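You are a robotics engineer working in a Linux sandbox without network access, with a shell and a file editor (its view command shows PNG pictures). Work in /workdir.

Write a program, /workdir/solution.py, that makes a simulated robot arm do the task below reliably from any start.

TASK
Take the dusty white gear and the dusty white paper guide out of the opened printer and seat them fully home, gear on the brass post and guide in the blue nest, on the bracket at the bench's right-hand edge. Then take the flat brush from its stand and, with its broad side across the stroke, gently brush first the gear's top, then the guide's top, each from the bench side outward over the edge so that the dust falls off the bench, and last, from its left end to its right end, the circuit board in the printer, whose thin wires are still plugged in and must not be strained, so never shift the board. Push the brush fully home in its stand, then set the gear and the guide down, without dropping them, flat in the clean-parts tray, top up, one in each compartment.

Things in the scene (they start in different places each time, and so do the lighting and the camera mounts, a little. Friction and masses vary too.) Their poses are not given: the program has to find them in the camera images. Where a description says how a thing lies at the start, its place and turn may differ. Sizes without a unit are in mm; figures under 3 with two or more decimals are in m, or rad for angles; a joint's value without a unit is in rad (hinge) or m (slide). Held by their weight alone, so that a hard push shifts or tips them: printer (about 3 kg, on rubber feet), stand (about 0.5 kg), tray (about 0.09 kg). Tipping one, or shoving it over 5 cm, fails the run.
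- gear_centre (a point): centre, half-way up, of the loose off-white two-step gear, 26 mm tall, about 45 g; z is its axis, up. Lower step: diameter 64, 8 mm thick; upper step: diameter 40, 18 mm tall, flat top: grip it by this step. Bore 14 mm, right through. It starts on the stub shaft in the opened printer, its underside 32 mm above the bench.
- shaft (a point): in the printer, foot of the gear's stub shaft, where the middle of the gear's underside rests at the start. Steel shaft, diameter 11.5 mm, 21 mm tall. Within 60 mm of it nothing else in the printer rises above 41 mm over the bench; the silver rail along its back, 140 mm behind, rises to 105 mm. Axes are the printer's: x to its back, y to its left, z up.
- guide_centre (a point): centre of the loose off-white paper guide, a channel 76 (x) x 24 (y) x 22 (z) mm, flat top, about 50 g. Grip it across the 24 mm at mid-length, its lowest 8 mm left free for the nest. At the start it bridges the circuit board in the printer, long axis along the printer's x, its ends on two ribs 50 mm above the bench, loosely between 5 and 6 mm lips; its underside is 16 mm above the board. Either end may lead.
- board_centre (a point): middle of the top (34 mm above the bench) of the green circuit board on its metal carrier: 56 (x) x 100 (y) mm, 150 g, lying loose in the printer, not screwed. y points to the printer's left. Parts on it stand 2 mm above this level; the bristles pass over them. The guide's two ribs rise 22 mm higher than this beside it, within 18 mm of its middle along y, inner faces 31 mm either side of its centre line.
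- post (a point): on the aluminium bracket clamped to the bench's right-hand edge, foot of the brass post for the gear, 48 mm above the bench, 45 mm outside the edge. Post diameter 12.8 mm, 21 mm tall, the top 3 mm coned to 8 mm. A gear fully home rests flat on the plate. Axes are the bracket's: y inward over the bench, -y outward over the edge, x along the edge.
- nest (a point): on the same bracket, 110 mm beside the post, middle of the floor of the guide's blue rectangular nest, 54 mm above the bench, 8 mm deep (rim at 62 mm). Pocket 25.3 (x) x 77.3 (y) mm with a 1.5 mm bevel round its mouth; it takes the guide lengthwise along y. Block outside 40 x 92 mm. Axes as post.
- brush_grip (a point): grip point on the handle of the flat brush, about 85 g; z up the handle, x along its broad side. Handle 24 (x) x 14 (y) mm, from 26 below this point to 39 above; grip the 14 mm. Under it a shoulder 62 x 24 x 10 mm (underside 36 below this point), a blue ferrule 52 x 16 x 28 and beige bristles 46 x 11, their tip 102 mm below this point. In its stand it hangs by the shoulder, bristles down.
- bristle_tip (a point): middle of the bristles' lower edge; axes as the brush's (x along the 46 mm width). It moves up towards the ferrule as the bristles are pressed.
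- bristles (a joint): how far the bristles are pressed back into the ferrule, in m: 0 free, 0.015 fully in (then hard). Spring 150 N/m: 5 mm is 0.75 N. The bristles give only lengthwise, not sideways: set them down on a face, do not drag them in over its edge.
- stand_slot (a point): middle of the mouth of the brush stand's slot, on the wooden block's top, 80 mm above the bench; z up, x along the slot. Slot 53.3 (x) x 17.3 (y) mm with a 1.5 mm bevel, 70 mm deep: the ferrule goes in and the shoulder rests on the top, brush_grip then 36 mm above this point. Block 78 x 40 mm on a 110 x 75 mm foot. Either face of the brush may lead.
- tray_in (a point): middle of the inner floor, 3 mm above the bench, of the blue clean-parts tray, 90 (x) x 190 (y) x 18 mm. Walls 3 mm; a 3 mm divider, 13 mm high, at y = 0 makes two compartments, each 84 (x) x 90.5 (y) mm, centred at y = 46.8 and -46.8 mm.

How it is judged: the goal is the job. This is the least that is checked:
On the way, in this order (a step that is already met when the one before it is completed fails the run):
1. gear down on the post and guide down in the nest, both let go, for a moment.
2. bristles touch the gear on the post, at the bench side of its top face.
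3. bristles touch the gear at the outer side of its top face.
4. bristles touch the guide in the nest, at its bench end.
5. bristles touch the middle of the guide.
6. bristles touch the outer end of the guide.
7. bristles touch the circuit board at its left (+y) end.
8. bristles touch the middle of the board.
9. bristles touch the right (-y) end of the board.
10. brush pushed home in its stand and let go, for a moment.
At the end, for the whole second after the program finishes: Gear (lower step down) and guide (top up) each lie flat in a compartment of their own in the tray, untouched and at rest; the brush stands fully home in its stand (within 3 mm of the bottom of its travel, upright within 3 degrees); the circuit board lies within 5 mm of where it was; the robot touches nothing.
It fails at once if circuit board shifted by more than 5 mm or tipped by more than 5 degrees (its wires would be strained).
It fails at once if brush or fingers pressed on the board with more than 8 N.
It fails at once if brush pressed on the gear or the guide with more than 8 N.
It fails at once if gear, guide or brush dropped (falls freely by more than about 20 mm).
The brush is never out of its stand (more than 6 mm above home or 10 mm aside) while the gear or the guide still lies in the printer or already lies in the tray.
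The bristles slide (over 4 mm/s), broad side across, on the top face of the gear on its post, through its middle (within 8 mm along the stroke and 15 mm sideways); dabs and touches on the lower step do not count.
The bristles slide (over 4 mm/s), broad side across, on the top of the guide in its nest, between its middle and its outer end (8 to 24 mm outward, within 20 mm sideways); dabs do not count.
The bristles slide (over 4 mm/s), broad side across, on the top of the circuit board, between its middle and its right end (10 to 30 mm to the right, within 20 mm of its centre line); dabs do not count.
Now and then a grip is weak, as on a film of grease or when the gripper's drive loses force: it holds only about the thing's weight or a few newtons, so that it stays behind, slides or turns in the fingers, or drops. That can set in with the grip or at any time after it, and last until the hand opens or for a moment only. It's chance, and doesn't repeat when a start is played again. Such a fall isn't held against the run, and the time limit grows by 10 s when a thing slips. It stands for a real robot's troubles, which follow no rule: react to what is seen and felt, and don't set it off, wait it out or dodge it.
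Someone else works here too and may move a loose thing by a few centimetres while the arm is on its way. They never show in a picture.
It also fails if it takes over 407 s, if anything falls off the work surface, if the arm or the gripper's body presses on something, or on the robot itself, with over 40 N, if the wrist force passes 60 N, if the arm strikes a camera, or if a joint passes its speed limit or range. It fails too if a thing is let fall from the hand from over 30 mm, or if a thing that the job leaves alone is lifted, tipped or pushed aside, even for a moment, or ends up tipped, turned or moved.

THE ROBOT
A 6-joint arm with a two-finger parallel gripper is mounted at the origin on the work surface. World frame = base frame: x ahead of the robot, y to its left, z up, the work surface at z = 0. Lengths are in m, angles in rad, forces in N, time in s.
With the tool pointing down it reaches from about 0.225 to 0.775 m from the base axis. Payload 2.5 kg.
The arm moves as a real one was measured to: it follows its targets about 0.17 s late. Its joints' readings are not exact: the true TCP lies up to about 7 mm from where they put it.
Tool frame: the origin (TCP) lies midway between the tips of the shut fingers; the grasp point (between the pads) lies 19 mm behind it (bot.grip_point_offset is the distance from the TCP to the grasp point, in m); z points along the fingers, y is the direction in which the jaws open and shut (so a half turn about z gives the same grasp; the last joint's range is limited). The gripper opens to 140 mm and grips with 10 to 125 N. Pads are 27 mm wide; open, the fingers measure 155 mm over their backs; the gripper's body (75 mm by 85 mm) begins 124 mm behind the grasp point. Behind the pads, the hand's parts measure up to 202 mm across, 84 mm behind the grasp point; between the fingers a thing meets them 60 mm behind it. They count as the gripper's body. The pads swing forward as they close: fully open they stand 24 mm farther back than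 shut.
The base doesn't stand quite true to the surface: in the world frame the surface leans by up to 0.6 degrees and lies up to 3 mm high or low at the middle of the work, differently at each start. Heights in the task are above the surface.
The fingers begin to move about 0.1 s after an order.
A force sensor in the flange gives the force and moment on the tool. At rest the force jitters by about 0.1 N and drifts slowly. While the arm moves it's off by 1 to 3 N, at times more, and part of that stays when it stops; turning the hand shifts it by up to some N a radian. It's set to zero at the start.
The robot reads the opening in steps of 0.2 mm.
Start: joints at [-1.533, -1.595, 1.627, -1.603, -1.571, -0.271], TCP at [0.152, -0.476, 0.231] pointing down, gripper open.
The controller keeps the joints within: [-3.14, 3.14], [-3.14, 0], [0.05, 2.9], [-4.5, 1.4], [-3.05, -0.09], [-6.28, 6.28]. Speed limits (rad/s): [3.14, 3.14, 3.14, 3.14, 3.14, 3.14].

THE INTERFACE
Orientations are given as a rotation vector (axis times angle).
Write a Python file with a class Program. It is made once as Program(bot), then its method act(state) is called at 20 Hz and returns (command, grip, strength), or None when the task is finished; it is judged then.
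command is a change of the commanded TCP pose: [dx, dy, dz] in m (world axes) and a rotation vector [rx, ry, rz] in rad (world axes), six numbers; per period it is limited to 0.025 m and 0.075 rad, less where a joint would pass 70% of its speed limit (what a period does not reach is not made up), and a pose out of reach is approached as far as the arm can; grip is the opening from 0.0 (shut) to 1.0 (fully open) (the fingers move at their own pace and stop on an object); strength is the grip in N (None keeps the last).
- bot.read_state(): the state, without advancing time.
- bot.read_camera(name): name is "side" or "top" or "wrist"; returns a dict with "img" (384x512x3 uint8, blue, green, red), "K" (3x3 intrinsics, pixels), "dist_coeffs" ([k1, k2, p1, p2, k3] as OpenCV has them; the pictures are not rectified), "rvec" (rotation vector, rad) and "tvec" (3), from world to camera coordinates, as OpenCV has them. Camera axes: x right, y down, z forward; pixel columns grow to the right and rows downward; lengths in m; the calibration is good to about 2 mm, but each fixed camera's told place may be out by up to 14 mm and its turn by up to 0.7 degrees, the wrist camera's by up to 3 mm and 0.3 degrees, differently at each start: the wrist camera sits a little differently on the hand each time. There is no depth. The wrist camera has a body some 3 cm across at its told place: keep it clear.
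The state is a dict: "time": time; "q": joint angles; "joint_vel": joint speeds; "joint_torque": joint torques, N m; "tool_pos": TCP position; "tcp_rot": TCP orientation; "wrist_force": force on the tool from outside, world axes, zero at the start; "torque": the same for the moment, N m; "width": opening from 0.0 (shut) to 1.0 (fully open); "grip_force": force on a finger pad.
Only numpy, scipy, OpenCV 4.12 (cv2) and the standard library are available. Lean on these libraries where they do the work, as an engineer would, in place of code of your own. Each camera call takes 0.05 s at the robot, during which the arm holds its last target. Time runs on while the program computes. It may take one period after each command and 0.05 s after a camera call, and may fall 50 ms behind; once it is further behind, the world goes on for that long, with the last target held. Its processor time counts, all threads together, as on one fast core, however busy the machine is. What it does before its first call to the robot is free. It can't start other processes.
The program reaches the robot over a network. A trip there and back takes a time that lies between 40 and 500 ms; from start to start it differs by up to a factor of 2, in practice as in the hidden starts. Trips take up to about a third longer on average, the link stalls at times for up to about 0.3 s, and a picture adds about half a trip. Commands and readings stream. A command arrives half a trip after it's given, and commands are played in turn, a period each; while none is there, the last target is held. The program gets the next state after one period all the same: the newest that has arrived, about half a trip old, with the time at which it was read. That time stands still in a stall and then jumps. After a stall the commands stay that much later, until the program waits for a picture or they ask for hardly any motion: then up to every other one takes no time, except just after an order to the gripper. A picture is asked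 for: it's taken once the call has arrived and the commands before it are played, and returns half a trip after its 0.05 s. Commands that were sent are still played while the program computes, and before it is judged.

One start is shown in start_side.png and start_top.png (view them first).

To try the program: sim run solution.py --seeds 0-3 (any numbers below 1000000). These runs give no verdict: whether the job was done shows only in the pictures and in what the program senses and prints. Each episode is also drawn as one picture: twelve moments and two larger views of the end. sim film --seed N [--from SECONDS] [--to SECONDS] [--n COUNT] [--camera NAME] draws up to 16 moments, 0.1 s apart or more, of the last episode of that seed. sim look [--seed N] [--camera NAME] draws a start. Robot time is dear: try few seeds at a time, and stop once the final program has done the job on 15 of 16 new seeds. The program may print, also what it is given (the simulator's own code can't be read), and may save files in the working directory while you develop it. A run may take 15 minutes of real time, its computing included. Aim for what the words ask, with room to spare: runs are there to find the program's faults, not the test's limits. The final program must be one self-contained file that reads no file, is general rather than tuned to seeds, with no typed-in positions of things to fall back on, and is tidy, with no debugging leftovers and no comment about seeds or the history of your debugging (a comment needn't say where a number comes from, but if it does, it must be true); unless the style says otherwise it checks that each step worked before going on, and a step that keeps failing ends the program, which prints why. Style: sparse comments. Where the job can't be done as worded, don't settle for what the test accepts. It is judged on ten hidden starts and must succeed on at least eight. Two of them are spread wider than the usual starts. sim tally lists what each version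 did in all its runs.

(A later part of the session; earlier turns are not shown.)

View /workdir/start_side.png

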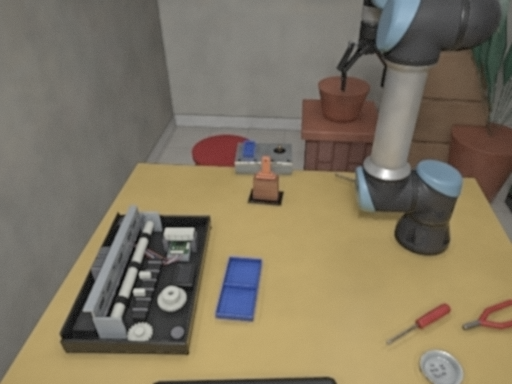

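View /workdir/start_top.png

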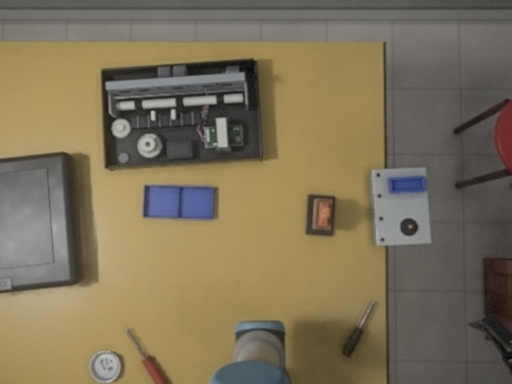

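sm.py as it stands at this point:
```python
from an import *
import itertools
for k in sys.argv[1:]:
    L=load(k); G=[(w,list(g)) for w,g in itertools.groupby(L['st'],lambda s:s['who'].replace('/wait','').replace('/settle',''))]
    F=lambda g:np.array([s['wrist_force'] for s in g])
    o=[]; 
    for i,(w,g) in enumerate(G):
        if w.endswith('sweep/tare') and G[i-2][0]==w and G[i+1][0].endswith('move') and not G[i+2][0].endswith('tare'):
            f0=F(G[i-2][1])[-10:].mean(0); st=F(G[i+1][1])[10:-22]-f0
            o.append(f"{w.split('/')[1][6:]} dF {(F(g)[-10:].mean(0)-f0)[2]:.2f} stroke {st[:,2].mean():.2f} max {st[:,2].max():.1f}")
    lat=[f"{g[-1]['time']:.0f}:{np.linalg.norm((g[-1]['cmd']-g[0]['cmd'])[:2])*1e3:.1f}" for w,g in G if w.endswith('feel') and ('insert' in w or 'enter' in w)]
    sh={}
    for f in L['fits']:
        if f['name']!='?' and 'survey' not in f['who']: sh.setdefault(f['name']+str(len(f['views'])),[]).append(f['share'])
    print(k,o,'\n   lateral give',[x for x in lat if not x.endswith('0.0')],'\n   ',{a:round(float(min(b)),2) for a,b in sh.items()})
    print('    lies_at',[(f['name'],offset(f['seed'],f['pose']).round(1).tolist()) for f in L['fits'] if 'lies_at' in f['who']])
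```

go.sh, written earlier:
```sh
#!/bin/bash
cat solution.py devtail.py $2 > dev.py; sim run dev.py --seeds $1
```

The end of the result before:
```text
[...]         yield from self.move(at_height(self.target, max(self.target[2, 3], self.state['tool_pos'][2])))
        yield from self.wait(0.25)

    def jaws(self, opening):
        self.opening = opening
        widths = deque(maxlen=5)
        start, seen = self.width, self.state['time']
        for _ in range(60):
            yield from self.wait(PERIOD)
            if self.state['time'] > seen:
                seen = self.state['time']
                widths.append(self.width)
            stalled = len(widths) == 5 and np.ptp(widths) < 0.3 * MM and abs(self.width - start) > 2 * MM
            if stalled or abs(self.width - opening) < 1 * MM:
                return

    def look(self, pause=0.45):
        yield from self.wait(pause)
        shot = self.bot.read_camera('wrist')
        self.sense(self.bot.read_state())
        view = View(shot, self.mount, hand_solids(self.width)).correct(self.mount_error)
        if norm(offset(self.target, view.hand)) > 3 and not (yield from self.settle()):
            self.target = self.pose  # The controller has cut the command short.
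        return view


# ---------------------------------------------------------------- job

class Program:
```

```bash
cd /workdir; ./go.sh 25-26 | tee o.txt; K=$(grep -o 'log_[0-9]*' o.txt | cut -c5-); python3 sm.py $K | grep -v lies_at; for k in $K; do python3 an.py fits $k 100 220 False | grep -E 'SLOT|STAND' | cut -c1-150; done
```

```text
seed 25: ran (264.77 s, 3.26 s of it while the program computed)
  peaks (forces smoothed over 0.04 s; joint_speed as a share of its limit): {'wrist_N': 15.96, 'joint_speed': 0.52}
  printed:
    d/log_35764.pkl
    DEV board shift [-0.01  0.03] handle -0.8 slid 0.0
    Done.
seed 26: ran (264.45 s, 3.68 s of it while the program computed)
  peaks (forces smoothed over 0.04 s; joint_speed as a share of its limit): {'wrist_N': 19.51, 'joint_speed': 0.55}
  printed:
    d/log_82203.pkl
    DEV board shift [ 0.02 -0.01] handle -0.9 slid 0.0
    weak grip on the gear: gripping again
    Done.
seed 25 drawn, picture: /workdir/pics/film_36_25.png
seed 26 drawn, picture: /workdir/pics/film_36_26.png
2 run
35764 ['gear dF 1.14 stroke 1.05 max 1.6', 'guide dF 0.80 stroke 0.72 max 1.1', 'board dF 1.21 stroke 0.86 max 1.3'] 
   lateral give [] 
    {'POST1': 1.0, 'POST3': 1.0, 'NEST1': 1.0, 'NEST2': 1.0, 'GEAR1': 0.93, 'GEAR2': 0.89, 'SEATED_GEAR1': 1.0, 'GUIDE1': 0.99, 'GUIDE2': 0.98, 'BOARD2': 0.76, 'STAND1': 0.88, 'STAND2': 0.82, 'BRUSH1': 0.93, 'SLOT1': 0.96, 'BOARD1': 0.93, 'TRAY1': 0.91, 'TRAY2': 1.0}
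82203 ['gear dF 0.82 stroke 0.70 max 1.1', 'guide dF 1.14 stroke 1.10 max 1.6', 'board dF 1.17 stroke 0.76 max 1.3'] 
   lateral give [] 
    {'POST1': 1.0, 'POST3': 1.0, 'NEST1': 1.0, 'NEST2': 1.0, 'GEAR1': 0.93, 'GEAR2': 0.92, 'SEATED_GEAR1': 1.0, 'GUIDE1': 1.0, 'GUIDE2': 0.99, 'BOARD2': 0.74, 'STAND1': 0.74, 'STAND2': 0.82, 'BRUSH1': 0.91, 'SLOT1': 1.0, 'BOARD1': 0.92, 'TRAY1': 0.91, 'TRAY2': 1.0}
102 brush_all/locate/sight/detect STAND [14] [453.25 281.6   84.54] r[0. 0.] yaw -19.05 d[0.5  6.14 4.54] sh 0.88 
105 brush_all/locate STAND [14, 15] [453.23 281.73  83.91] r[ 0.03 -0.18] yaw -19.13 d[-0.06  0.11 -0.63] sh 0.83 
114 brush_all STAND [14, 15] [453.17 281.74  84.6 ] r[ 0.01 -0.25] yaw -19.17 d[-0.06 -0.01 -0.  ] sh 0.82 
121 brush_all/see_slot/sight/detect STAND [17] [454.4  282.29  81.31] r[0. 0.] yaw -19.13 d[-0.9   0.27 -3.29] sh 1.00 
121 brush_all/see_slot SLOT [17] [455.02 282.8   84.6 ] r[0. 0.] yaw -19.12 d[ 0.41  0.68 -0.  ] sh 0.96 
174 brush_all/stow_brush/see_slot/sight/detect STAND [26] [454.35 282.27  81.63] r[0. 0.] yaw -19.21 d[-0.04 -0.04 -2.97] sh 1.00 
174 brush_all/stow_brush/see_slot SLOT [26] [455.13 282.78  84.6 ] r[0. 0.] yaw -19.17 d[ 0.56  0.74 -0.  ] sh 0.98 
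100 brush_all/locate STAND [15, 16] [ 443.69 -128.78   83.48] r[-0.62 -0.63] yaw -11.96 d[-0.21  0.75  4.2 ] sh 0.82 
110 brush_all STAND [15, 16] [ 443.65 -128.73   82.79] r[-0.63 -0.66] yaw -11.97 d[-0.05  0.04  0.  ] sh 0.83 
117 brush_all/see_slot/sight/detect STAND [18] [ 444.33 -130.03   82.98] r[-0. -0.] yaw -11.41 d[-1.44  0.41  0.19] sh 0.87 
117 brush_all/see_slot SLOT [18] [ 443.79 -128.52   82.79] r[-0. -0.] yaw -11.54 d[-0.82  1.38 -0.  ] sh 1.00 
166 brush_all/stow_brush/see_slot/sight/detect STAND [27] [ 444.33 -130.     83.67] r[-0. -0.] yaw -11.70 d[-0.4   1.99  0.89] sh 0.86 
166 brush_all/stow_brush/see_slot SLOT [27] [ 443.84 -128.54   82.79] r[-0. -0.] yaw -11.69 d[-0.78  1.33 -0.  ] sh 1.00
```

```bash
cd /workdir && md5sum solution.py && wc -l solution.py && sim run solution.py --seeds 200-203 2>&1 | tail -60
```

```bash
cd /workdir && cat solution.py | head -480
```

```bash
cd /workdir && cat solution.py | tail -n +481
```

```text
46c77dbd2c42c8ba06bcff75bc9bed66  solution.py
1039 solution.py
seed 200: ran (260.77 s, 3.51 s of it while the program computed)
  peaks (forces smoothed over 0.04 s; joint_speed as a share of its limit): {'wrist_N': 18.17, 'joint_speed': 0.51}
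  printed:
    weak grip on the gear: gripping again
    Done.
seed 201: ran (259.31 s, 3.4 s of it while the program computed)
  peaks (forces smoothed over 0.04 s; joint_speed as a share of its limit): {'wrist_N': 26.25, 'joint_speed': 0.52}
  printed:
    Done.
seed 202: ran (239.13 s, 3.43 s of it while the program computed)
  peaks (forces smoothed over 0.04 s; joint_speed as a share of its limit): {'wrist_N': 17.3, 'joint_speed': 0.55}
  printed:
    Done.
seed 203: ran (247.43 s, 3.59 s of it while the program computed)
  peaks (forces smoothed over 0.04 s; joint_speed as a share of its limit): {'wrist_N': 16.35, 'joint_speed': 0.56}; upsets: ['tray was moved 23 mm at 177.8 s']
  printed:
    Done.
seed 200 drawn, picture: /workdir/pics/film_40_200.png
seed 201 drawn, picture: /workdir/pics/film_40_201.png
seed 202 drawn, picture: /workdir/pics/film_40_202.png
seed 203 drawn, picture: /workdir/pics/film_40_203.png
4 run
```

```text
"""Take the gear and the paper guide out of the printer, brush them and the circuit board, and tidy up.

Poses are 4x4 matrices with z up. The hand's pose lies at the TCP, its y along the jaws.
Sizes in the models are in mm. The job is a generator that yields one command per period.
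"""
from collections import deque, namedtuple

import cv2
import numpy as np
from numpy.linalg import inv, norm
from scipy.ndimage import map_coordinates
from scipy.optimize import least_squares

cv2.setNumThreads(1)

MM = 0.001
PERIOD = 0.05
STROKE = 140 * MM
GRIP_FORCE = 35
QUARTER = np.pi / 2


class GiveUp(Exception):
    """The job cannot go on."""


class Setback(Exception):
    """A step went wrong but may be tried again."""


# ---------------------------------------------------------------- geometry

def frame(pos=(0, 0, 0), rotvec=(0, 0, 0)):
    T = np.eye(4)
    T[:3, :3] = cv2.Rodrigues(np.array(rotvec, float))[0]
    T[:3, 3] = pos
    return T


def upright(pos, yaw):
    return frame(pos, (0, 0, yaw))


def shift(x=0, y=0, z=0):
    return frame((x * MM, y * MM, z * MM))


def turn(yaw):
    return upright((0, 0, 0), yaw)


def nudge(d):
    return frame(d[:3], d[3:6])


def apply(T, pts):
    return pts @ T[:3, :3].T + T[:3, 3]


def yaw_of(T):
    return np.arctan2(T[1, 0], T[0, 0])


def rotvec_of(R):
    return cv2.Rodrigues(np.ascontiguousarray(R[:3, :3]))[0].ravel()


def level(T):
    return upright(T[:3, 3], yaw_of(T))


def at_height(T, z):
    return shift(z=(z - T[2, 3]) / MM) @ T


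def facing(T, yaw):
    """The pose or its half-turned twin, whichever is nearer to `yaw`."""
    return T if np.cos(yaw_of(T) - yaw) >= 0 else T @ turn(np.pi)


def offset(A, B):
    """Place of B in the axes of A, in mm."""
    return (inv(A) @ B)[:3, 3] / MM


def box(x, y, z0, z1, at=(0, 0)):
    return MM * np.array([(at[0] + i * x / 2, at[1] + j * y / 2, z)
                          for z in {z0, z1} for i in (-1, 1) for j in (-1, 1)])


def cylinder(d, z0, z1, x=0):
    return MM * np.array([(x + d / 2 * np.cos(a), d / 2 * np.sin(a), z)
                          for z in {z0, z1} for a in np.linspace(0, 2 * np.pi, 40, endpoint=False)])


FLIP = frame(rotvec=(np.pi, 0, 0))


def hand_solids(opening):
    """What hides the scene from the wrist camera, in the hand's axes."""
    half = opening / MM / 2
    back = 24 * (half / 70) ** 2.3
    solids = [box(75, 85, 143, 160)]
    for side in (-1, 1):
        solids.append(box(27, 8, back, back + 66, (0, side * (half + 4))))
        solids.append(np.vstack([box(30, 30, back + 66, back + 66, (0, side * (half + 12))),
                                 box(38, 55, 143, 143, (0, side * 35))]))
    return solids


# ---------------------------------------------------------------- models

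# Tints: mixes of blue, green and red in which a thing stands out above what surrounds it.
def light(b, g, r):
    return np.minimum(b, r)


def dark(b, g, r):
    return -(b + g + r) / 3


def hole(b, g, r):
    return -b / 2


def blue(b, g, r):
    return b - r


def red(b, g, r):
    return 0.3 * b - 2 * g + 1.7 * r


def orange(b, g, r):
    return np.clip(300 * (r - g) / (r + g + 20), 20, 80)


def green(b, g, r):
    return 6 * np.maximum(g - np.maximum(b, r), 0)


def not_bench(b, g, r):
    return 0.3 * b - 0.5 * (g + r)


# The silhouette of a convex solid, less what lies `behind` other solids or is not to `keep`.
Outline = namedtuple('Outline', 'solid tint behind keep', defaults=((), None))
# A flat convex patch for the coarse search.
Patch = namedtuple('Patch', 'shape tint')
# `height` is that of the model's origin above the bench at the start; `peek` is the hand's height above it to look.
Thing = namedtuple('Thing', 'name height peek patches outlines')

POST = Thing('post', 48, 55, [Patch(cylinder(47, 0, 0), dark)],
             [Outline(cylinder(47.5, 0, 0), dark, [cylinder(12.8, 0, 21)])])
NEST = Thing('nest', 54, 50, [Patch(box(40, 92, 8, 8), blue)],
             [Outline(box(40, 92, -6, 8), blue, keep=lambda p: p[:, 2] > 7.9 * MM)])
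BRACKET = Thing('bracket', 48, 0, [Patch(box(40, 92, 14, 14, (55, 0)), blue), Patch(cylinder(47, 0, 0, -55), dark)],
                [Outline(box(40, 92, 0, 14, (55, 0)), blue), Outline(cylinder(47.5, 0, 0, -55), dark)])
GEAR = Thing('gear', 32, 70, [Patch(cylinder(64, 6, 6), light), Patch(cylinder(14, 26, 26), hole)],
             [Outline(cylinder(64, 0, 8), light), Outline(cylinder(14, 26, 26), dark)])
# On the bracket the gear's rim hardly shows against the plate.
SEATED_GEAR = GEAR._replace(patches=GEAR.patches[1:], outlines=GEAR.outlines[1:])
ROUND = ('gear', 'post')
GUIDE = Thing('guide', 50, 67, [Patch(box(76, 24, 22, 22), light)], [Outline(box(76, 24, 22, 22), light)])
BRIDGE = [box(90, 36, 0, 22), box(76, 24, 16, 38)]
BOARD = Thing('board', 34, 83, [Patch(box(50, 92, 0, 0), green)],
              [Outline(box(56, 100, -1, -1), light, BRIDGE), Outline(box(50, 92, 0, 0), green, BRIDGE)])
BLOCK, SHOULDER, HANDLE = box(78, 40, -74, 0), box(62, 24, 0, 10), box(28, 14, 10, 78)
STAND = Thing('stand', 80, 90, [Patch(box(78, 40, 0, 0), red), Patch(box(110, 75, -76, -76), not_bench)],
              [Outline(box(110, 75, -80, -74), not_bench, [BLOCK, SHOULDER, HANDLE]),
               Outline(BLOCK, red, [SHOULDER, HANDLE], lambda p: p[:, 2] > -70 * MM)])
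SLOT = [Outline(box(53.3, 17.3, 0, 0), dark)]
BRUSH = Thing('brush', 80, 90, [Patch(box(62, 24, 10, 10), red)], [Outline(SHOULDER, red, [HANDLE])])
TRAY = Thing('tray', 3, 130, [Patch(box(90, 190, 15, 15), blue)], [Outline(box(90, 190, -3, 15), blue)])

BRISTLE_TIP = shift(z=-66)

# The TCP's height above the thing's origin, where the fingers begin to feel their way, and the width between them.
Grip = namedtuple('Grip', 'height approach width')
GRIPS = {'gear': Grip(10.5, 28, 40), 'guide': Grip(11, 24, 24), 'brush': Grip(21, 22, 14)}
# Edges of the held brush that the wrist camera sees, in the hand's axes.
HANDLE_TOP = Outline(box(24, 14, 50, 50), orange, keep=lambda p: p[:, 0] < -11.9 * MM)
BRISTLE_END = Outline(box(46, 11, -87, -87), light, keep=lambda p: p[:, 0] > 22.9 * MM)

NUDGES = ((-1.6, -1.6), (1.6, -1.6), (1.6, 1.6), (-1.6, 1.6))
SWELL = 0.3
MOUNT_SLACK = np.r_[[1.5 * MM] * 3, [0.003] * 3]


def slack(xy, z, yaw, tilt=1e-4):
    return np.r_[xy * MM, xy * MM, z * MM, tilt, tilt, yaw]


# ---------------------------------------------------------------- vision

class View:
    """One picture; for the wrist camera also the hand's pose and what rides on the hand."""

    def __init__(self, shot, mount=None, riders=()):
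        self.channels = cv2.split(cv2.GaussianBlur(shot['img'].astype(np.float32), (0, 0), 0.6))
        self.K, self.dist = shot['K'], shot['dist_coeffs']
        self.to_cam = self.told = frame(shot['tvec'], shot['rvec'])
        self.hand = None if mount is None else inv(mount @ self.told)
        self.screens = [apply(self.hand, solid) for solid in riders]

    def correct(self, mount_error):
        self.to_cam = nudge(mount_error) @ self.told
        return self

    def project(self, pts):
        return cv2.projectPoints(apply(self.to_cam, pts), np.zeros(3), np.zeros(3), self.K, self.dist)[0][:, 0]

    def tinted(self, tint):
        return tint(*self.channels)

    def hidden(self, solids):
        mask = np.zeros(self.channels[0].shape, np.uint8)
        for solid in [*solids, *self.screens]:
            hull = cv2.convexHull(np.round(self.project(solid)).astype(np.int32))
            cv2.fillConvexPoly(mask, hull, 1)
            cv2.polylines(mask, [hull], True, 1, 4)
        return mask

    def plan(self, image, corner, size, cell):
        """The picture resampled onto a level grid that starts at `corner`; NaN where it is not seen."""
        H = self.to_cam[:3] @ np.array([[cell, 0, corner[0]], [0, cell, corner[1]], [0, 0, corner[2]], [0, 0, 1]])
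        maps = cv2.initUndistortRectifyMap(self.K, self.dist, inv(H), np.eye(3), (size, size), cv2.CV_32FC1)
        return cv2.remap(image, *maps, cv2.INTER_LINEAR, borderValue=np.nan)

    def edges(self, outline, pose, reach):
        """Points of an outline, their normals in the picture, where their edges are seen, and how many were sought."""
        corners = self.project(apply(pose, outline.solid))
        ring = cv2.convexHull(corners.astype(np.float32), returnPoints=False)[:, 0]
        pts, normals = [], []
        for a, b in zip(ring, np.roll(ring, -1)):
            d = corners[b] - corners[a]
            n = max(1, int(norm(d) / 2.5))
            t = (np.arange(n) + 0.5) / n
            t = t[1:-1] if n > 4 else t
            pts.append(outline.solid[a] + t[:, None] * (outline.solid[b] - outline.solid[a]))
            normals.append(np.tile(np.array([d[1], -d[0]]) / norm(d), (len(t), 1)))
        pts, normals = np.vstack(pts), np.vstack(normals)
        px = self.project(apply(pose, pts))
        mask = self.hidden([apply(pose, solid) for solid in outline.behind])
        use = map_coordinates(mask, px.T[::-1], order=0, cval=1) == 0
        if outline.keep:
            use &= outline.keep(pts)
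        pts, normals, px = pts[use], normals[use], px[use]

        steps = np.arange(-reach - 1, reach + 1.01, 0.5)
        scan = px[:, None] + steps[:, None] * normals[:, None]
        profile = map_coordinates(self.tinted(outline.tint), scan.transpose(2, 0, 1)[::-1], order=1, mode='nearest')
        fall = profile[:, :-2] - profile[:, 2:]
        lo, mid, hi, steps = fall[:, :-2], fall[:, 1:-1], fall[:, 2:], steps[2:-2]
        peaks = mid * (mid >= np.maximum(lo, hi))
        k = np.argmax(peaks * np.exp(-0.5 * (steps / reach) ** 2), 1)
        best = np.arange(len(k)), k
        along = steps[k] + 0.25 * (hi - lo)[best] / np.maximum((2 * mid - lo - hi)[best], 1e-3)
        ok = peaks[best] > 3
        return pts[ok], normals[ok], (px + along[:, None] * normals)[ok], len(pts)


# `share` is the part of the outlines that was found, in the worst view.
Fit = namedtuple('Fit', 'pose share mount_error')


def fit(views, outlines, pose, spread, reaches=(6, 3, 2), mount_error=None):
    """Fit outlines to the views. `spread` is the likely error of `pose` along and about its own axes.

    If `mount_error` is given, the wrist camera's mount is refined along with the pose.
    """
    n = 6 + len(outlines)
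    calibrate = mount_error is not None
    sigma = np.r_[spread, np.full(len(outlines), SWELL), MOUNT_SLACK if calibrate else []]
    x = np.r_[np.zeros(n), mount_error if calibrate else []] / sigma

    def misses(x):
        d = x * sigma
        T = pose @ nudge(d)
        for view, (pts, normals, px, part, _) in zip(views, seen):
            if calibrate:
                view.correct(d[n:])
            yield ((px - view.project(apply(T, pts))) * normals).sum(1) - d[6 + part]

    def residuals(x, scale):
        r = np.concatenate(list(misses(x))) / scale
        return np.r_[np.sign(r) * np.sqrt(np.log1p(r * r)), x]

    for reach in reaches:
        seen = []
        for view in views:
            pts, normals, px, sought = zip(*(view.edges(o, pose @ nudge(x * sigma), reach) for o in outlines))
            part = np.repeat(np.arange(len(outlines)), [len(p) for p in pts])
            if len(part) < 5:
                return Fit(pose, 0.0, mount_error)
            seen.append((np.vstack(pts), np.vstack(normals), np.vstack(px), part, sum(sought)))
        x = least_squares(residuals, x, args=(reach / 4,), ftol=1e-3, max_nfev=8).x
    share = min((abs(r) < 1.2).sum() / s[-1] for r, s in zip(misses(x), seen))
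    return Fit(pose @ nudge(x * sigma), share, (x * sigma)[n:])


def candidates(view, patches, near, reach, swing, count=3):
    """Upright poses, within `reach` (mm) and `swing` of `near`, where the patches stand out most."""
    cell = 2 * MM
    radius = int(max(norm(p.shape[:, :2], axis=1).max() for p in patches) / cell) + 6
    half = int(reach * MM / cell) + radius
    corner = near[:3, 3] - [half * cell, half * cell, 0]
    blind = np.where(view.hidden([]), np.nan, 0).astype(np.float32)
    plans = [view.plan(view.tinted(p.tint) + blind, corner + [0, 0, p.shape[0, 2]], 2 * half + 1, cell)
             for p in patches]
    yaws = yaw_of(near) + np.linspace(-swing, swing, 2 * int(swing / 0.1) + 1) * (swing >= 0.1)
    scores = np.zeros((len(yaws), 2 * half + 1, 2 * half + 1), np.float32)
    for patch, plan in zip(patches, plans):
        layers = np.dstack([np.nan_to_num(plan), np.isfinite(plan)]).astype(np.float32)
        for score, yaw in zip(scores, yaws):
            inside = np.zeros((2 * radius + 1,) * 2, np.uint8)
            corners = apply(turn(yaw), patch.shape)[:, :2] / cell + radius
            cv2.fillConvexPoly(inside, cv2.convexHull(np.int32(corners * 16)), 1, shift=4)
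            around = cv2.dilate(inside, cv2.getStructuringElement(cv2.MORPH_ELLIPSE, (9, 9))) - inside
            a, b = (cv2.filter2D(layers, -1, np.float32(k / k.sum())) for k in (inside, around))
            score += (a[..., 0] / (a[..., 1] + 1e-3) - b[..., 0] / (b[..., 1] + 1e-3)) \
                * np.minimum(1, 1.4 * np.minimum(a[..., 1], b[..., 1])) ** 2
    scores = scores[:, radius:-radius, radius:-radius]
    best = scores.max(0)
    for _ in range(count):
        u, v = cv2.minMaxLoc(best)[3]
        yield upright(corner + [(u + radius) * cell, (v + radius) * cell, 0], yaws[scores[:, v, u].argmax()])
        cv2.circle(best, (u, v), 10, -1e3, -1)


def detect(view, thing, near, reach, swing, z_spread=4, good=0.7):
    """The thing's pose in one view: the first candidate whose outlines fit well, or else the best."""
    fits = []
    for pose in candidates(view, thing.patches, near, reach, swing):
        fits.append(fit([view], thing.outlines, pose, slack(4, z_spread, 0.1 if swing else 1e-4)))
        if fits[-1].share > good:
            break
    return max(fits, key=lambda f: f.share)


def whiteness(img):
    return 3.0 * img.min(2) - 2.0 * img.max(2)


# ---------------------------------------------------------------- arm

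class Arm:
    """Motions, touch and pictures. Methods that take time are generators."""

    def __init__(self, bot):
        self.bot = bot
        self.state = bot.read_state()
        self.forces = deque([self.state['wrist_force']], maxlen=10)
        self.squeezes = deque([0.0], maxlen=3)
        self.home = self.target = self.pose
        self.opening = STROKE
        self.held_width = None
        shot = bot.read_camera('wrist')
        self.mount = inv(frame(shot['tvec'], shot['rvec']) @ self.pose)
        self.mount_error = np.zeros(6)

    def sense(self, state):
        if state['time'] > self.state['time']:
            self.forces.append(state['wrist_force'])
            self.squeezes.append(state['grip_force'])
        self.state = state

    @property
    def pose(self):
        return frame(self.state['tool_pos'], self.state['tcp_rot']) @ FLIP

    @property
    def width(self):
        return self.state['width'] * STROKE

    @property
    def weak(self):
        return max(self.squeezes) < 0.8 * GRIP_FORCE

    def force(self, samples):
        return np.mean(list(self.forces)[-samples:], axis=0)

    def step(self, pose):
        if self.held_width and self.width < self.held_width - 6 * MM:
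            self.held_width = None
            raise Setback('a thing slipped out of the fingers')
        command = np.r_[pose[:3, 3] - self.target[:3, 3], rotvec_of(pose @ inv(self.target))]
        self.target = pose
        yield command

    def wait(self, seconds):
        for _ in range(round(seconds / PERIOD)):
            yield from self.step(self.target)

    def settle(self):
        """Wait until the readings show the arm at its target; False if something holds it off."""
        for _ in range(40):
            if norm(offset(self.target, self.pose)) < 0.3 and abs(self.state['joint_vel']).max() < 0.015:
                return True
            yield from self.wait(PERIOD)
        return False

    def move(self, goal, speed=0.25, bow=None):
        """A smooth move; `bow` gives the offset from the straight line for each share of the way."""
        start = self.target
        way, swing = goal[:3, 3] - start[:3, 3], rotvec_of(goal @ inv(start))
        if norm(way) < 1e-5 and norm(swing) < 1e-4:
            return
        seconds = max(1.5 * norm(way) / speed, 1.5 * norm(swing) / 1.3, np.sqrt(6 * norm(way) / 0.8), 0.2)
        for u in np.linspace(0, 1, int(seconds / PERIOD) + 2)[1:]:
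            s = u * u * (3 - 2 * u)
            pose = frame(rotvec=s * swing) @ start
            pose[:3, 3] = start[:3, 3] + s * way + (bow(s) if bow else 0)
            yield from self.step(pose)

    def tare(self, seconds=0.25):
        """The force reading with the arm at rest."""
        yield from self.settle()
        yield from self.wait(seconds)
        return self.force(round(seconds / PERIOD))

    def feel(self, z, limit, lead=1.3, tare=None):
        """Go down to height z, giving way sideways; True if something stopped the hand first.

        The target never runs more than `lead` mm ahead of the readings, which bounds the force whatever the delay.
        """
        if tare is None:
            tare = yield from self.tare()
        heights = deque(maxlen=40)
        while True:
            force = self.force(2) - tare
            now, goal = self.state['tool_pos'][2], self.target[2, 3]
            heights.append(now)
            if force[2] > limit or (len(heights) == 40 and heights[0] - now < 0.2 * MM):
                return True
            if now < z + 0.3 * MM:
                return False
            down = np.clip(min(goal - z, lead * MM - (now - goal)), 0, 0.2 * lead * MM)
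            aside = np.sign(force[:2]) * np.clip(abs(force[:2]) - 1.5, 0, 8) * 0.005
            yield from self.step(shift(*aside, -down / MM) @ self.target)

    def touch(self, surface, margin):
        """The height at which the fingertips meet a surface expected within `margin` mm of a pose."""
        yield from self.move(shift(z=margin) @ surface, 0.1)
        if not (yield from self.feel(surface[2, 3] - margin * MM, 2.5, 1.2)):
            raise Setback('the fingers felt no surface')
        z = self.state['tool_pos'][2] + 0.1 * MM
        yield from self.move(at_height(self.target, z + 22 * MM))
        return z

    def ease(self):
        """Take the push out of the arm."""
        yield from self.move(at_height(self.target, max(self.target[2, 3], self.state['tool_pos'][2])))
        yield from self.wait(0.25)

    def jaws(self, opening):
        self.opening = opening
        widths = deque(maxlen=5)
        start, seen = self.width, self.state['time']
        for _ in range(60):
            yield from self.wait(PERIOD)
            if self.state['time'] > seen:
                seen = self.state['time']
                widths.append(self.width)
            stalled = len(widths) == 5 and np.ptp(widths) < 0.3 * MM and abs(self.width - start) > 2 * MM
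            if stalled or abs(self.width - opening) < 1 * MM:
                return

    def look(self, pause=0.45):
        yield from self.wait(pause)
        shot = self.bot.read_camera('wrist')
        self.sense(self.bot.read_state())
        view = View(shot, self.mount, hand_solids(self.width)).correct(self.mount_error)
        if norm(offset(self.target, view.hand)) > 3 and not (yield from self.settle()):
            self.target = self.pose  # The controller has cut the command short.
        return view


# ---------------------------------------------------------------- job
```

```text
class Program:
    def __init__(self, bot):
        self.bot = bot
        self.arm = Arm(bot)
        self.where = {}
        self.first_shot = self.first_seen = self.middle = None
        self.astray = set()  # Things that may not lie as `where` has them.
        self.held = self.in_hand = None
        self.doubt = 0  # How far (mm) the held thing may hang below `in_hand`.
        self.handle_top = self.slid = 0
        self.bumps = 0
        self.strokes = [self.brush_gear, self.brush_guide, self.brush_board]
        self.job = self.run()

    def act(self, state):
        self.arm.sense(state)
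        try:
            return next(self.job), self.arm.opening / STROKE, GRIP_FORCE
        except StopIteration:
            return None
        except GiveUp as reason:
            print('Stopped:', reason)
            return None

    def run(self):
        yield from self.retry(self.survey)
        yield from self.retry(self.measure_bracket)
        yield from self.retry(self.mount_part, GEAR, self.where['post'], 21)
        yield from self.retry(self.mount_part, GUIDE, self.where['nest'] @ turn(-QUARTER), 8)
        yield from self.retry(self.brush_all)
        yield from self.retry(self.locate, TRAY)
        yield from self.retry(self.shelve, GEAR, 1)
        yield from self.retry(self.shelve, GUIDE, -1)
        yield from self.arm.settle()
        print('Done.')

    def retry(self, step, *args):
        for attempt in range(5):
            try:
                if attempt:
                    yield from self.recover()
                return (yield from step(*args))
            except Setback as reason:
                print(f"{self.arm.state['time']:.0f} s, {step.__name__}: {reason}")
        raise GiveUp(f'{step.__name__} keeps failing')

    def recover(self):
        """Get the hand empty and clear."""
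        arm = self.arm
        if arm.held_width:
            if self.held is BRUSH:
                yield from arm.move(at_height(arm.target, max(arm.target[2, 3], self.bench_height() + 0.22)), 0.1)
                yield from self.gauge()
                yield from self.stow_brush()
            else:
                yield from self.park()
            return
        if self.held:
            self.astray.add(self.held.name)
            self.held = None
        if not arm.opening:
            yield from arm.jaws(arm.width + 12 * MM)
        yield from arm.move(at_height(arm.target, max(arm.target[2, 3], 0.17)), 0.15)

    # Finding things

    def survey(self):
        """Rough poses from the top camera."""
        yield from self.arm.wait(PERIOD)
        self.first_shot = self.bot.read_camera('top')
        view = View(self.first_shot)
        eye = inv(view.to_cam)
        self.middle = middle = upright(eye[:3, 3] - eye[:3, 2] * eye[2, 3] / eye[2, 2], 0)

        def spot(thing, near, reach, swing, turns=(0,)):
            near = at_height(near, thing.height * MM)
            found = max((detect(view, thing, near @ turn(t), reach, swing, 0.1) for t in turns), key=lambda f: f.share)
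            if found.share < 0.45:
                raise Setback(f'the top camera does not show the {thing.name}')
            self.where[thing.name] = found.pose
            return found.pose

        view.screens.append(apply(spot(TRAY, middle, 380, 0.5), TRAY.outlines[0].solid))
        bracket = spot(BRACKET, middle @ shift(y=-300), 260, 0.11, (0, np.pi))
        self.where['post'] = facing(bracket @ shift(x=-55), 0)
        self.where['nest'] = facing(bracket @ shift(x=55, z=6), 0)
        spot(STAND, middle, 380, 0.9)
        board = spot(BOARD, middle, 380, 0.4)
        spot(GUIDE, board, 12, 0.2)
        spot(GEAR, board, 260, 0)
        self.first_seen = dict(self.where)

    def bench_height(self):
        return self.where['post'][2, 3] - POST.height * MM

    def by_stand(self, pose):
        return norm(offset(self.where['stand'], pose)[:2]) < 110

    def travel(self, goal):
        """Move the hand to `goal` by a level path: low and round the brush stand where it can, else over it."""
        arm = self.arm
        z, bow = max(arm.target[2, 3], goal[2, 3]), None
        if norm(goal[:2, 3] - arm.target[:2, 3]) > 60 * MM:
            if self.held is BRUSH:
                lowest = 105 - BRISTLE_TIP[2, 3] / MM
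            else:
                bow = self.way_round(arm.target[:3, 3], goal[:3, 3])
                lowest = 85 if bow else 165
            hang = self.doubt * MM - self.in_hand[2, 3] if self.held else 15 * MM
            z = max(z, self.bench_height() + lowest * MM + hang)
        yield from arm.move(at_height(arm.target, z))
        yield from arm.move(at_height(goal, z), 0.3, bow)
        yield from arm.move(goal)

    def way_round(self, a, b):
        """The least bow in the line from a to b that clears the stand and keeps over the bench, if there is one."""
        clearance = (115 if self.held else 150) * MM
        across = np.cross(b - a, (0, 0, 1)) / norm((b - a)[:2])
        s = np.linspace(0, 1, 40)[:, None]
        for depth in (0, 40, -40, 80, -80, 120, -120, 160, -160) if self.held else (0,):
            def bow(s):
                return depth * MM * np.sin(np.pi * s) * across

            path = (a + s * (b - a) + bow(s))[:, :2]
            inside = (path[:, 0].max() < max(a[0], b[0], self.where['board'][0, 3]) + 30 * MM
                      and path[:, 1].min() > min(a[1], b[1]) - MM and norm(path, axis=1).min() > 0.28)
            if inside and norm(path - self.where['stand'][:2, 3], axis=1).min() > clearance:
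                return bow
        return None

    def hover(self, thing, yaw):
        """Where the hand looks at a thing from, with the camera in line with it."""
        return upright(self.where[thing.name][:3, 3], yaw) @ shift(y=-self.arm.mount[1, 3] / MM, z=thing.peek)

    def sight(self, thing, reach=70):
        """Look at a thing from where the hand is and update its place and turn."""
        view = yield from self.arm.look()
        known = level(self.where[thing.name])
        found = detect(view, thing, known, reach, 0 if thing.name in ROUND else 0.4)
        if found.share < 0.5:
            raise Setback(f'cannot see the {thing.name}')
        self.where[thing.name] = at_height(found.pose, known[2, 3])
        return view, found.pose

    def locate(self, thing, yaw=None, reach=70):
        """Measure a thing's pose from two views a quarter turn apart, ending over it turned to `yaw`."""
        arm = self.arm
        yaw = yaw_of(self.where[thing.name]) if yaw is None else yaw
        aside = turn(-QUARTER if yaw > -0.8 else QUARTER)
        arm.opening = STROKE
        yield from self.travel(self.hover(thing, yaw) @ aside)
        first, pose = yield from self.sight(thing, reach)
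        if norm(offset(arm.target, self.hover(thing, yaw))) > 22:
            yield from arm.move(self.hover(thing, yaw) @ aside)
            first, pose = yield from self.sight(thing, reach)
        yield from arm.move(arm.target @ inv(aside))
        views = first, (yield from arm.look())
        spread = slack(5, 10, 1e-4 if thing.name in ROUND else 0.05, 0.01 if thing is STAND else 1e-4)
        found = fit(views, thing.outlines, pose, spread, (10, 5, 3, 2))
        if found.share < 0.5 or abs(found.pose[2, 3] - self.where[thing.name][2, 3]) > 18 * MM:
            raise Setback(f'two views of the {thing.name} disagree')
        self.where[thing.name] = found.pose
        return views

    def lies_at(self, view, thing, goal, xy, z):
        """Whether the view shows a thing within `xy` and `z` mm of `goal`."""
        outlines = SEATED_GEAR.outlines if thing is GEAR else thing.outlines
        found = fit([view], outlines, goal, slack(xy / 6, 4, 1e-4 if thing is GEAR else 0.03))
        miss = offset(goal, found.pose)
        return found.share > 0.65 and norm(miss[:2]) < xy and abs(miss[2]) < z

    def confirm(self, thing):
        """Check from above that a thing lies where it was left."""
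        self.arm.opening = STROKE
        yield from self.travel(self.hover(thing, yaw_of(self.where[thing.name])))
        view = yield from self.arm.look()
        if not self.lies_at(view, thing, self.where[thing.name], 4, 9 if thing is BRUSH else 6):
            self.astray.add(thing.name)
            raise Setback(f'the {thing.name} is not where it should be')

    def top_plan(self, image, z):
        """A top camera image on a level grid over the work, and the grid's pose; a cell is 2 mm."""
        corner = at_height(self.middle @ shift(-500, -500), z)
        return np.nan_to_num(View(self.first_shot).plan(np.float32(image), corner[:3, 3], 500, 2 * MM)), corner

    def shot_from_home(self):
        """A top picture with the arm out of the way, as it was in the first."""
        self.arm.opening = STROKE
        yield from self.travel(self.arm.home)
        yield from self.arm.wait(0.4)
        return self.bot.read_camera('top')['img']

    def search(self, part):
        """Find a part that got away: what is white and new in the top camera, then close up with the wrist camera."""
        arm = self.arm
        left = self.where[part.name]
        if norm(offset(left, arm.target)[:2]) < 40 and not self.by_stand(left):
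            arm.opening = STROKE
            yield from self.travel(self.hover(part, yaw_of(left)))
            if self.lies_at((yield from arm.look()), part, left, 1.5, 3):
                self.astray.discard(part.name)
                return
        now, before = (cv2.blur(img, (3, 3)) for img in ((yield from self.shot_from_home()), self.first_shot['img']))
        top = View(self.first_shot)
        other = GUIDE if part is GEAR else GEAR
        new = cv2.dilate(cv2.absdiff(now, before).max(2), np.ones((3, 3))) > 18
        new |= top.hidden([apply(self.first_seen[part.name], part.outlines[0].solid)]) > 0
        new &= top.hidden([apply(poses[other.name], other.outlines[0].solid * [1.2, 1.2, 1])
                           for poses in (self.where, self.first_seen)]) == 0
        plan, corner = self.top_plan(new & (whiteness(now) > 70), 40 * MM)
        mask = cv2.morphologyEx(np.uint8(plan > 0.5), cv2.MORPH_OPEN, np.ones((5, 5)))
        blobs = cv2.findContours(mask, cv2.RETR_EXTERNAL, cv2.CHAIN_APPROX_SIMPLE)[0]
        if not blobs:
            raise Setback(f'the {part.name} is nowhere to be seen')
        (u, v), (a, b), angle = cv2.minAreaRect(max(blobs, key=cv2.contourArea))
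        yaw = 0 if part is GEAR else np.radians(angle if a > b else angle + 90)
        near = facing(corner @ shift(2 * u, 2 * v) @ turn(yaw), -0.6)

        aside = turn(-QUARTER if yaw_of(near) > -0.6 else QUARTER)
        yield from self.travel(at_height(near, 0.16) @ aside)
        first = yield from arm.look()
        yield from arm.move(at_height(near, 0.16))
        views = first, (yield from arm.look())
        swing = 0 if part is GEAR else 0.3
        guesses = (detect(views[1], part, at_height(near, self.bench_height() + z * MM), 35, swing, 8).pose
                   for z in (0, 20, 40, 60))
        found = max((fit(views, part.outlines, pose, slack(5, 15, swing + 1e-4, 0.15), (12, 6, 3, 2))
                     for pose in guesses), key=lambda f: f.share)
        if found.share < 0.55:
            raise Setback(f'cannot make out how the {part.name} lies')
        self.where[part.name] = self.easiest(part, found.pose)

    def easiest(self, part, pose):
        """The pose to grip a stray part by: tilted only about the jaws' axis, and the jaws clear of the stand."""
        axis, yaw = pose[:3, 2], yaw_of(pose)
        if part is GEAR:
            leans = np.arccos(axis[2]) > 0.08
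            x, y = axis[:2] if leans else self.where['stand'][:2, 3] - pose[:2, 3]
            yaw = np.arctan2(y, x) if leans or self.by_stand(pose) else 1.2 * self.bumps
        top = facing(upright((pose @ shift(z=20))[:3, 3], yaw), -0.6)
        pitch = np.arctan2(axis @ top[:3, 0], axis[2])
        return top @ frame(rotvec=(0, pitch if abs(pitch) > 0.06 else 0, 0)) @ shift(z=-20)

    def free_spot(self):
        """A bare place on the bench, as near to the hand as may be."""
        b, g, r = cv2.split(cv2.blur(self.bot.read_camera('top')['img'], (3, 3)).astype(float))
        bare = (g > 1.2 * b) & (r < 1.35 * g)
        plan, corner = self.top_plan(bare, 0)
        room = 2 * cv2.distanceTransform(np.uint8(plan > 0.5), cv2.DIST_L2, 3)
        places = corner[:2, 3] + 2 * MM * np.argwhere(room.T > 65)
        reach = norm(places, axis=1)
        places = places[(reach > 0.33) & (reach < 0.7) & (norm(places - self.where['stand'][:2, 3], axis=1) > 0.15)]
        if not len(places):
            raise GiveUp('no room on the bench to set a part down')
        x, y = places[norm(places - self.arm.target[:2, 3], axis=1).argmin()]
        return upright((x, y, self.bench_height()), yaw_of(self.arm.target))

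    def measure_bracket(self):
        """Find the post and the nest. Turning about the post and touching its plate calibrates the wrist camera."""
        arm = self.arm
        yaw = yaw_of(self.where['nest'])
        arm.opening = STROKE
        yield from self.travel(self.hover(POST, yaw - QUARTER))
        yield from self.sight(POST, 30)
        views = []
        for angle in (-2.2, -0.7, 0.8):
            yield from arm.move(upright(self.where['post'][:3, 3], yaw + angle) @ shift(z=POST.peek))
            views.append((yield from arm.look()))
        post = fit(views, POST.outlines, self.where['post'], slack(5, 10, 1e-4, 0.005), (12, 6, 3, 2), np.zeros(6)).pose

        spot = level(post) @ shift(y=35)
        arm.opening = 0
        yield from arm.move(spot @ shift(z=40))
        yield from arm.jaws(0)
        post = at_height(level(post), (yield from arm.touch(spot, 7)))
        yield from arm.move(spot @ shift(z=45))
        found = fit(views, POST.outlines, post, slack(5, 0.05, 1e-4, 0.005), (6, 3, 2), np.zeros(6))
        if found.share < 0.7:
            raise Setback('cannot make out the post')
        self.where['post'], arm.mount_error = level(found.pose), found.mount_error
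        self.where['nest'] = at_height(self.where['nest'], post[2, 3] + 6 * MM)
        yield from self.locate(NEST, yaw - QUARTER)
        self.where['post'] = upright(self.where['post'][:3, 3], yaw_of(self.where['nest']))

    # Handling things

    def grasp(self, thing):
        """Grip a thing that the hand hovers over, and lift it clear; a weak grip is taken again."""
        arm, grip = self.arm, GRIPS[thing.name]
        goal = self.where[thing.name] @ shift(z=grip.height)
        opening = arm.opening = (grip.width + 16) * MM
        yield from arm.move(at_height(goal, arm.target[2, 3]))
        yield from arm.jaws(opening)
        clear = goal[2, 3] + (grip.approach - grip.height) * MM
        if thing.name in self.astray and thing is not BRUSH:
            by_rail = offset(self.where['board'], goal)[0] > 15 and goal[2, 3] > self.bench_height() + 22 * MM
            clear = max(clear + 20 * MM, self.bench_height() + 115 * MM * by_rail)
        yield from arm.move(at_height(goal, clear), 0.1)
        self.astray.add(thing.name)
        for _ in range(4):
            if (yield from arm.feel(goal[2, 3], 4, 2.5)):
                self.bumps += 1
                raise Setback(f'the fingers met something on the way to the {thing.name}')
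            yield from arm.jaws(0)
            if not 0.86 * grip.width < arm.width / MM < grip.width + 3:
                raise Setback(f'the fingers closed to {arm.width / MM:.0f} mm: not on an upright {thing.name}')
            if thing is BRUSH:
                self.handle_top, self.slid = self.see_handle((yield from arm.look(0.1))) or 0, 0
            if not arm.weak:
                self.doubt = 0 if thing is BRUSH else grip.approach - grip.height - 3
                self.held, self.in_hand, arm.held_width = thing, shift(z=-grip.height), arm.width
                yield from arm.move(shift(z=28) @ arm.target, 0.06)
                yield from arm.settle()
                if not arm.weak:
                    self.astray.discard(thing.name)
                    return
                yield from arm.feel(goal[2, 3], 3, 2.5)
                yield from arm.ease()
                self.held = arm.held_width = None
            print(f'weak grip on the {thing.name}: gripping again')
            yield from arm.jaws(opening)
        raise Setback('the gripper has lost its force')

    @staticmethod
    def see_handle(view, last=None):
        """How far (mm) the top of the brush's handle lies above its usual place in the hand; None if not seen."""
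        view.screens = []
        if last is not None:
            for tint in (orange, red):
                found = fit([view], [HANDLE_TOP._replace(tint=tint)], view.hand @ shift(z=last),
                            slack(0.01, 30, 1e-4), (2, 2))
                if found.share > 0.7 and abs(offset(view.hand, found.pose)[2] - last) < 1.2:
                    return last
        for z in (-8, -36):
            found = fit([view], [HANDLE_TOP], view.hand @ shift(z=z), slack(0.01, 30, 1e-4), (18, 8, 4, 2))
            if found.share > 0.5:
                return offset(view.hand, found.pose)[2]
        return None

    def gauge(self, over_slot=False):
        """See how far the brush has slid in the fingers; against the dark slot, also how it has turned."""
        view = yield from self.arm.look(0.35)
        top = self.see_handle(view, self.handle_top + self.slid)
        if top is None:
            self.doubt = 20
            return self.slid
        self.slid = slid = top - self.handle_top
        motion = shift(z=slid)
        if over_slot and abs(slid) > 1:
            found = fit([view], [HANDLE_TOP, BRISTLE_END], view.hand @ shift(z=slid + self.handle_top),
                        [1e-5, 1e-5, 10 * MM, 1e-4, 0.1, 1e-4])
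            turned = inv(view.hand) @ found.pose @ shift(z=-self.handle_top)
            if found.share > 0.75 and abs(rotvec_of(turned)[1]) > 0.025:
                motion = turned
        self.in_hand = motion @ shift(z=-GRIPS['brush'].height)
        self.doubt = 6 if self.arm.weak or abs(slid) > 4 else 0
        return slid

    def bring(self, pose):
        """The hand's pose that puts the held thing at `pose`."""
        return pose @ inv(self.in_hand)

    def enter(self, goal, mouth, limit, nudges):
        """Work the held thing into an opening `mouth` mm above `goal`; returns the force reading when free."""
        arm = self.arm
        home = self.bring(goal)
        above = home[2, 3] + (mouth + 3 + self.doubt) * MM
        for dx, dy in ((0, 0), *nudges):
            yield from arm.move(at_height(home @ shift(dx, dy), above), 0.06)
            tare = yield from arm.tare()
            stopped = yield from arm.feel(home[2, 3] + (mouth - 5) * MM, limit, 1.8, tare)
            if not stopped or not nudges:
                return tare
            yield from arm.move(at_height(arm.target, above), 0.06)
        raise Setback(f'the {self.held.name} does not go in')

    def insert(self, goal, depth):
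        """Lower the held thing through `depth` mm of a close fit, push it home at `goal` and let go."""
        arm, thing = self.arm, self.held
        # A guide that has slid in the fingers feels the same at home as on the rim: the camera decides.
        tare = yield from self.enter(goal, depth, 7, () if thing is GUIDE else NUDGES)
        home = self.bring(goal)[2, 3]
        yield from arm.feel(home + 2.5 * MM, 7, 2.2, tare)
        pushed = yield from arm.feel(home - 3.5 * MM, 7, tare=tare)
        short = (arm.pose[2, 3] - home) / MM
        if thing is BRUSH and short > 2.5 + self.doubt:
            raise Setback('the brush stops short of home')
        self.where[thing.name] = goal
        yield from self.release()
        if thing is BRUSH or pushed and abs(short) < 2:
            yield from self.confirm(thing)
            return
        self.astray.add(thing.name)
        yield from self.locate(SEATED_GEAR if thing is GEAR else thing, reach=10)
        if not self.is_seated(thing, goal):
            raise Setback(f'the {thing.name} is not fully home')

    def is_seated(self, part, goal):
        miss = offset(goal, self.where[part.name])
        if norm(miss[:2]) > 2 or miss[2] > 2:
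            return False
        self.where[part.name] = goal
        self.astray.discard(part.name)
        return True

    def set_down(self, goal, margin):
        """Lower the held part until it is felt to stand, within `margin` mm of `goal`, and let go."""
        arm, part = self.arm, self.held
        yield from arm.move(shift(z=margin + self.doubt) @ self.bring(goal), 0.06)
        yield from arm.feel(self.bring(goal)[2, 3] - (margin + 2) * MM, 3)
        felt = level(arm.pose @ self.in_hand)
        self.where[part.name] = at_height(felt, np.clip(felt[2, 3], goal[2, 3] - 2 * MM, goal[2, 3] + 2 * MM))
        yield from self.release()

    def release(self):
        arm, thing = self.arm, self.held
        yield from arm.ease()
        self.held = arm.held_width = None
        yield from arm.jaws((GRIPS[thing.name].width + 16) * MM)
        yield from arm.move(at_height(arm.target, self.where[thing.name][2, 3] + thing.peek * MM), 0.12)

    def park(self):
        """Set the held part down on the bench, to take it again afresh."""
        part = self.held
        yield from self.travel(self.bring(self.free_spot() @ shift(z=40)))
        yield from self.set_down(at_height(level(self.arm.target @ self.in_hand), self.bench_height()), 10)
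        self.astray.add(part.name)

    def mount_part(self, part, goal, depth):
        """Take a part out of the printer and seat it on the bracket."""
        if part.name in self.astray:
            yield from self.search(part)
            if self.is_seated(part, goal):
                return
        else:
            views = yield from self.locate(part)
            if part is GUIDE:
                board = self.where['guide'] @ shift(z=-16)
                self.where['board'] = fit(views, BOARD.outlines, board, slack(4, 0.1, 0.05)).pose
        yield from self.grasp(part)
        yield from self.travel(self.bring(goal @ shift(z=depth + 22)))
        yield from self.insert(goal, depth)

    def compartment(self, side):
        return level(self.where['tray']) @ shift(y=side * 46.8) @ turn(-QUARTER)

    def in_tray(self, part, side):
        pose = self.where[part.name]
        miss = offset(self.compartment(side), pose)
        return norm(miss[:2]) < 13 and abs(miss[2]) < 4 and pose[2, 2] > 0.997

    def shelve(self, part, side):
        """Take a part off the bracket and set it down in its compartment."""
        arm = self.arm
        if part.name in self.astray:
            yield from self.search(part)
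            if self.in_tray(part, side):
                self.astray.discard(part.name)
                return
        else:
            yield from self.confirm(part)
        yield from self.grasp(part)
        standoff = self.bring(self.compartment(0) @ shift(x=-80, z=95))
        yield from self.travel(shift(z=80 * self.by_stand(standoff)) @ standoff)
        yield from self.sight(TRAY)
        yield from arm.move(at_height(self.bring(self.compartment(side)), arm.target[2, 3]))
        yield from arm.move(self.bring(self.compartment(side) @ shift(z=35)))
        yield from self.set_down(self.compartment(side), 4)
        yield from self.confirm(part)
        if not self.in_tray(part, side):
            self.astray.add(part.name)
            raise Setback(f'the {part.name} does not lie flat in its compartment')

    # Brushing

    def brush_all(self):
        if not self.strokes and 'brush' not in self.astray:
            return
        arm = self.arm
        views = yield from self.locate(STAND)
        stand = self.where['stand']
        if not self.lies_at(views[1], BRUSH, level(stand), 4, 9):
            raise Setback('the brush is not in its stand')
        # The bristles' pressure depends on this height, so the fingers feel the block on both sides of the shoulder.
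        arm.opening = 32 * MM
        yield from arm.move(at_height(level(stand), arm.target[2, 3]))
        yield from arm.jaws(arm.opening)
        yield from arm.move(level(stand) @ shift(z=20), 0.1)
        stand = at_height(stand, (yield from arm.touch(level(stand), 10)) + 0.6 * MM)
        self.where['stand'] = fit(views, STAND.outlines, stand, slack(2, 0.05, 0.02, 0.01), (3, 2)).pose
        self.where['brush'] = self.where['slot'] = level(self.where['stand'])
        yield from self.grasp(BRUSH)
        yield from arm.move(self.bring(self.where['brush'] @ shift(z=90)), 0.1)
        slot = yield from self.see_slot()
        if norm(offset(slot, self.where['slot'])) < 4:
            self.where['slot'] = slot
        while self.strokes:
            yield from self.strokes[0]()
            self.strokes.pop(0)
        yield from self.stow_brush()

    def see_slot(self):
        """The empty slot's pose, seen past the held brush."""
        yield from self.travel(self.bring(self.where['brush'] @ shift(x=-58, z=90 + self.doubt)))
        view, _ = yield from self.sight(STAND)
        found = fit([view], SLOT, self.where['stand'], slack(3, 0.1, 0.005), (4, 3, 2))
        if found.share < 0.5:
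            raise Setback('cannot see the slot')
        return level(found.pose)

    def stow_brush(self):
        """Put the brush back as it came out, allowing for any move of the stand since."""
        arm = self.arm
        seen = yield from self.see_slot()
        slot = self.where['brush'] = seen @ inv(self.where['slot']) @ self.where['brush']
        self.where['slot'] = seen
        yield from arm.move(self.bring(slot @ shift(z=90 + self.doubt)))
        yield from self.gauge(over_slot=True)
        yield from arm.move(self.bring(slot @ shift(z=80 + self.doubt)))
        yield from self.enter(slot, 66, 3, NUDGES)
        yield from self.insert(slot, 28)

    def brush_gear(self):
        yield from self.sweep(self.where['post'] @ shift(z=26), 16, -28, 6)

    def brush_guide(self):
        yield from self.sweep(self.where['nest'] @ shift(z=22), 32, -46, 6)

    def brush_board(self):
        yield from self.travel(self.bring(self.where['board'] @ shift(x=-55, z=55) @ inv(BRISTLE_TIP)))
        yield from self.sight(BOARD)
        yield from self.sweep(level(self.where['board']), 44, -45, 5)

    def sweep(self, face, start, end, press):
        """One stroke along the y axis of a face, the bristles pressed in by `press` mm."""
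        arm = self.arm

        def hand(y, z):
            return self.bring(face @ shift(y=y, z=z) @ inv(BRISTLE_TIP))

        yield from self.travel(hand(start, 30))
        slid = yield from self.gauge()
        if arm.weak or not -6 < slid < 3:
            raise Setback('the brush is not held firmly')
        if (yield from arm.feel(hand(start, 4)[2, 3], 1.5, 4)):
            raise Setback('the bristles touched too early')
        free = yield from arm.tare(0.5)
        for _ in range(3):
            yield from arm.move(hand(start, -press), 0.015)
            force = ((yield from arm.tare(0.5)) - free)[2]
            if 0.5 < force < 2:
                break
            press += 2 if force < 1 else -3
        else:
            raise Setback('the bristles do not bear as they should')
        yield from arm.move(hand(end, -press), 0.04)
        yield from arm.move(hand(end, 30), 0.08)
        if (yield from self.gauge()) > slid + 2.5:
            raise Setback('the brush gave way during the stroke')
```

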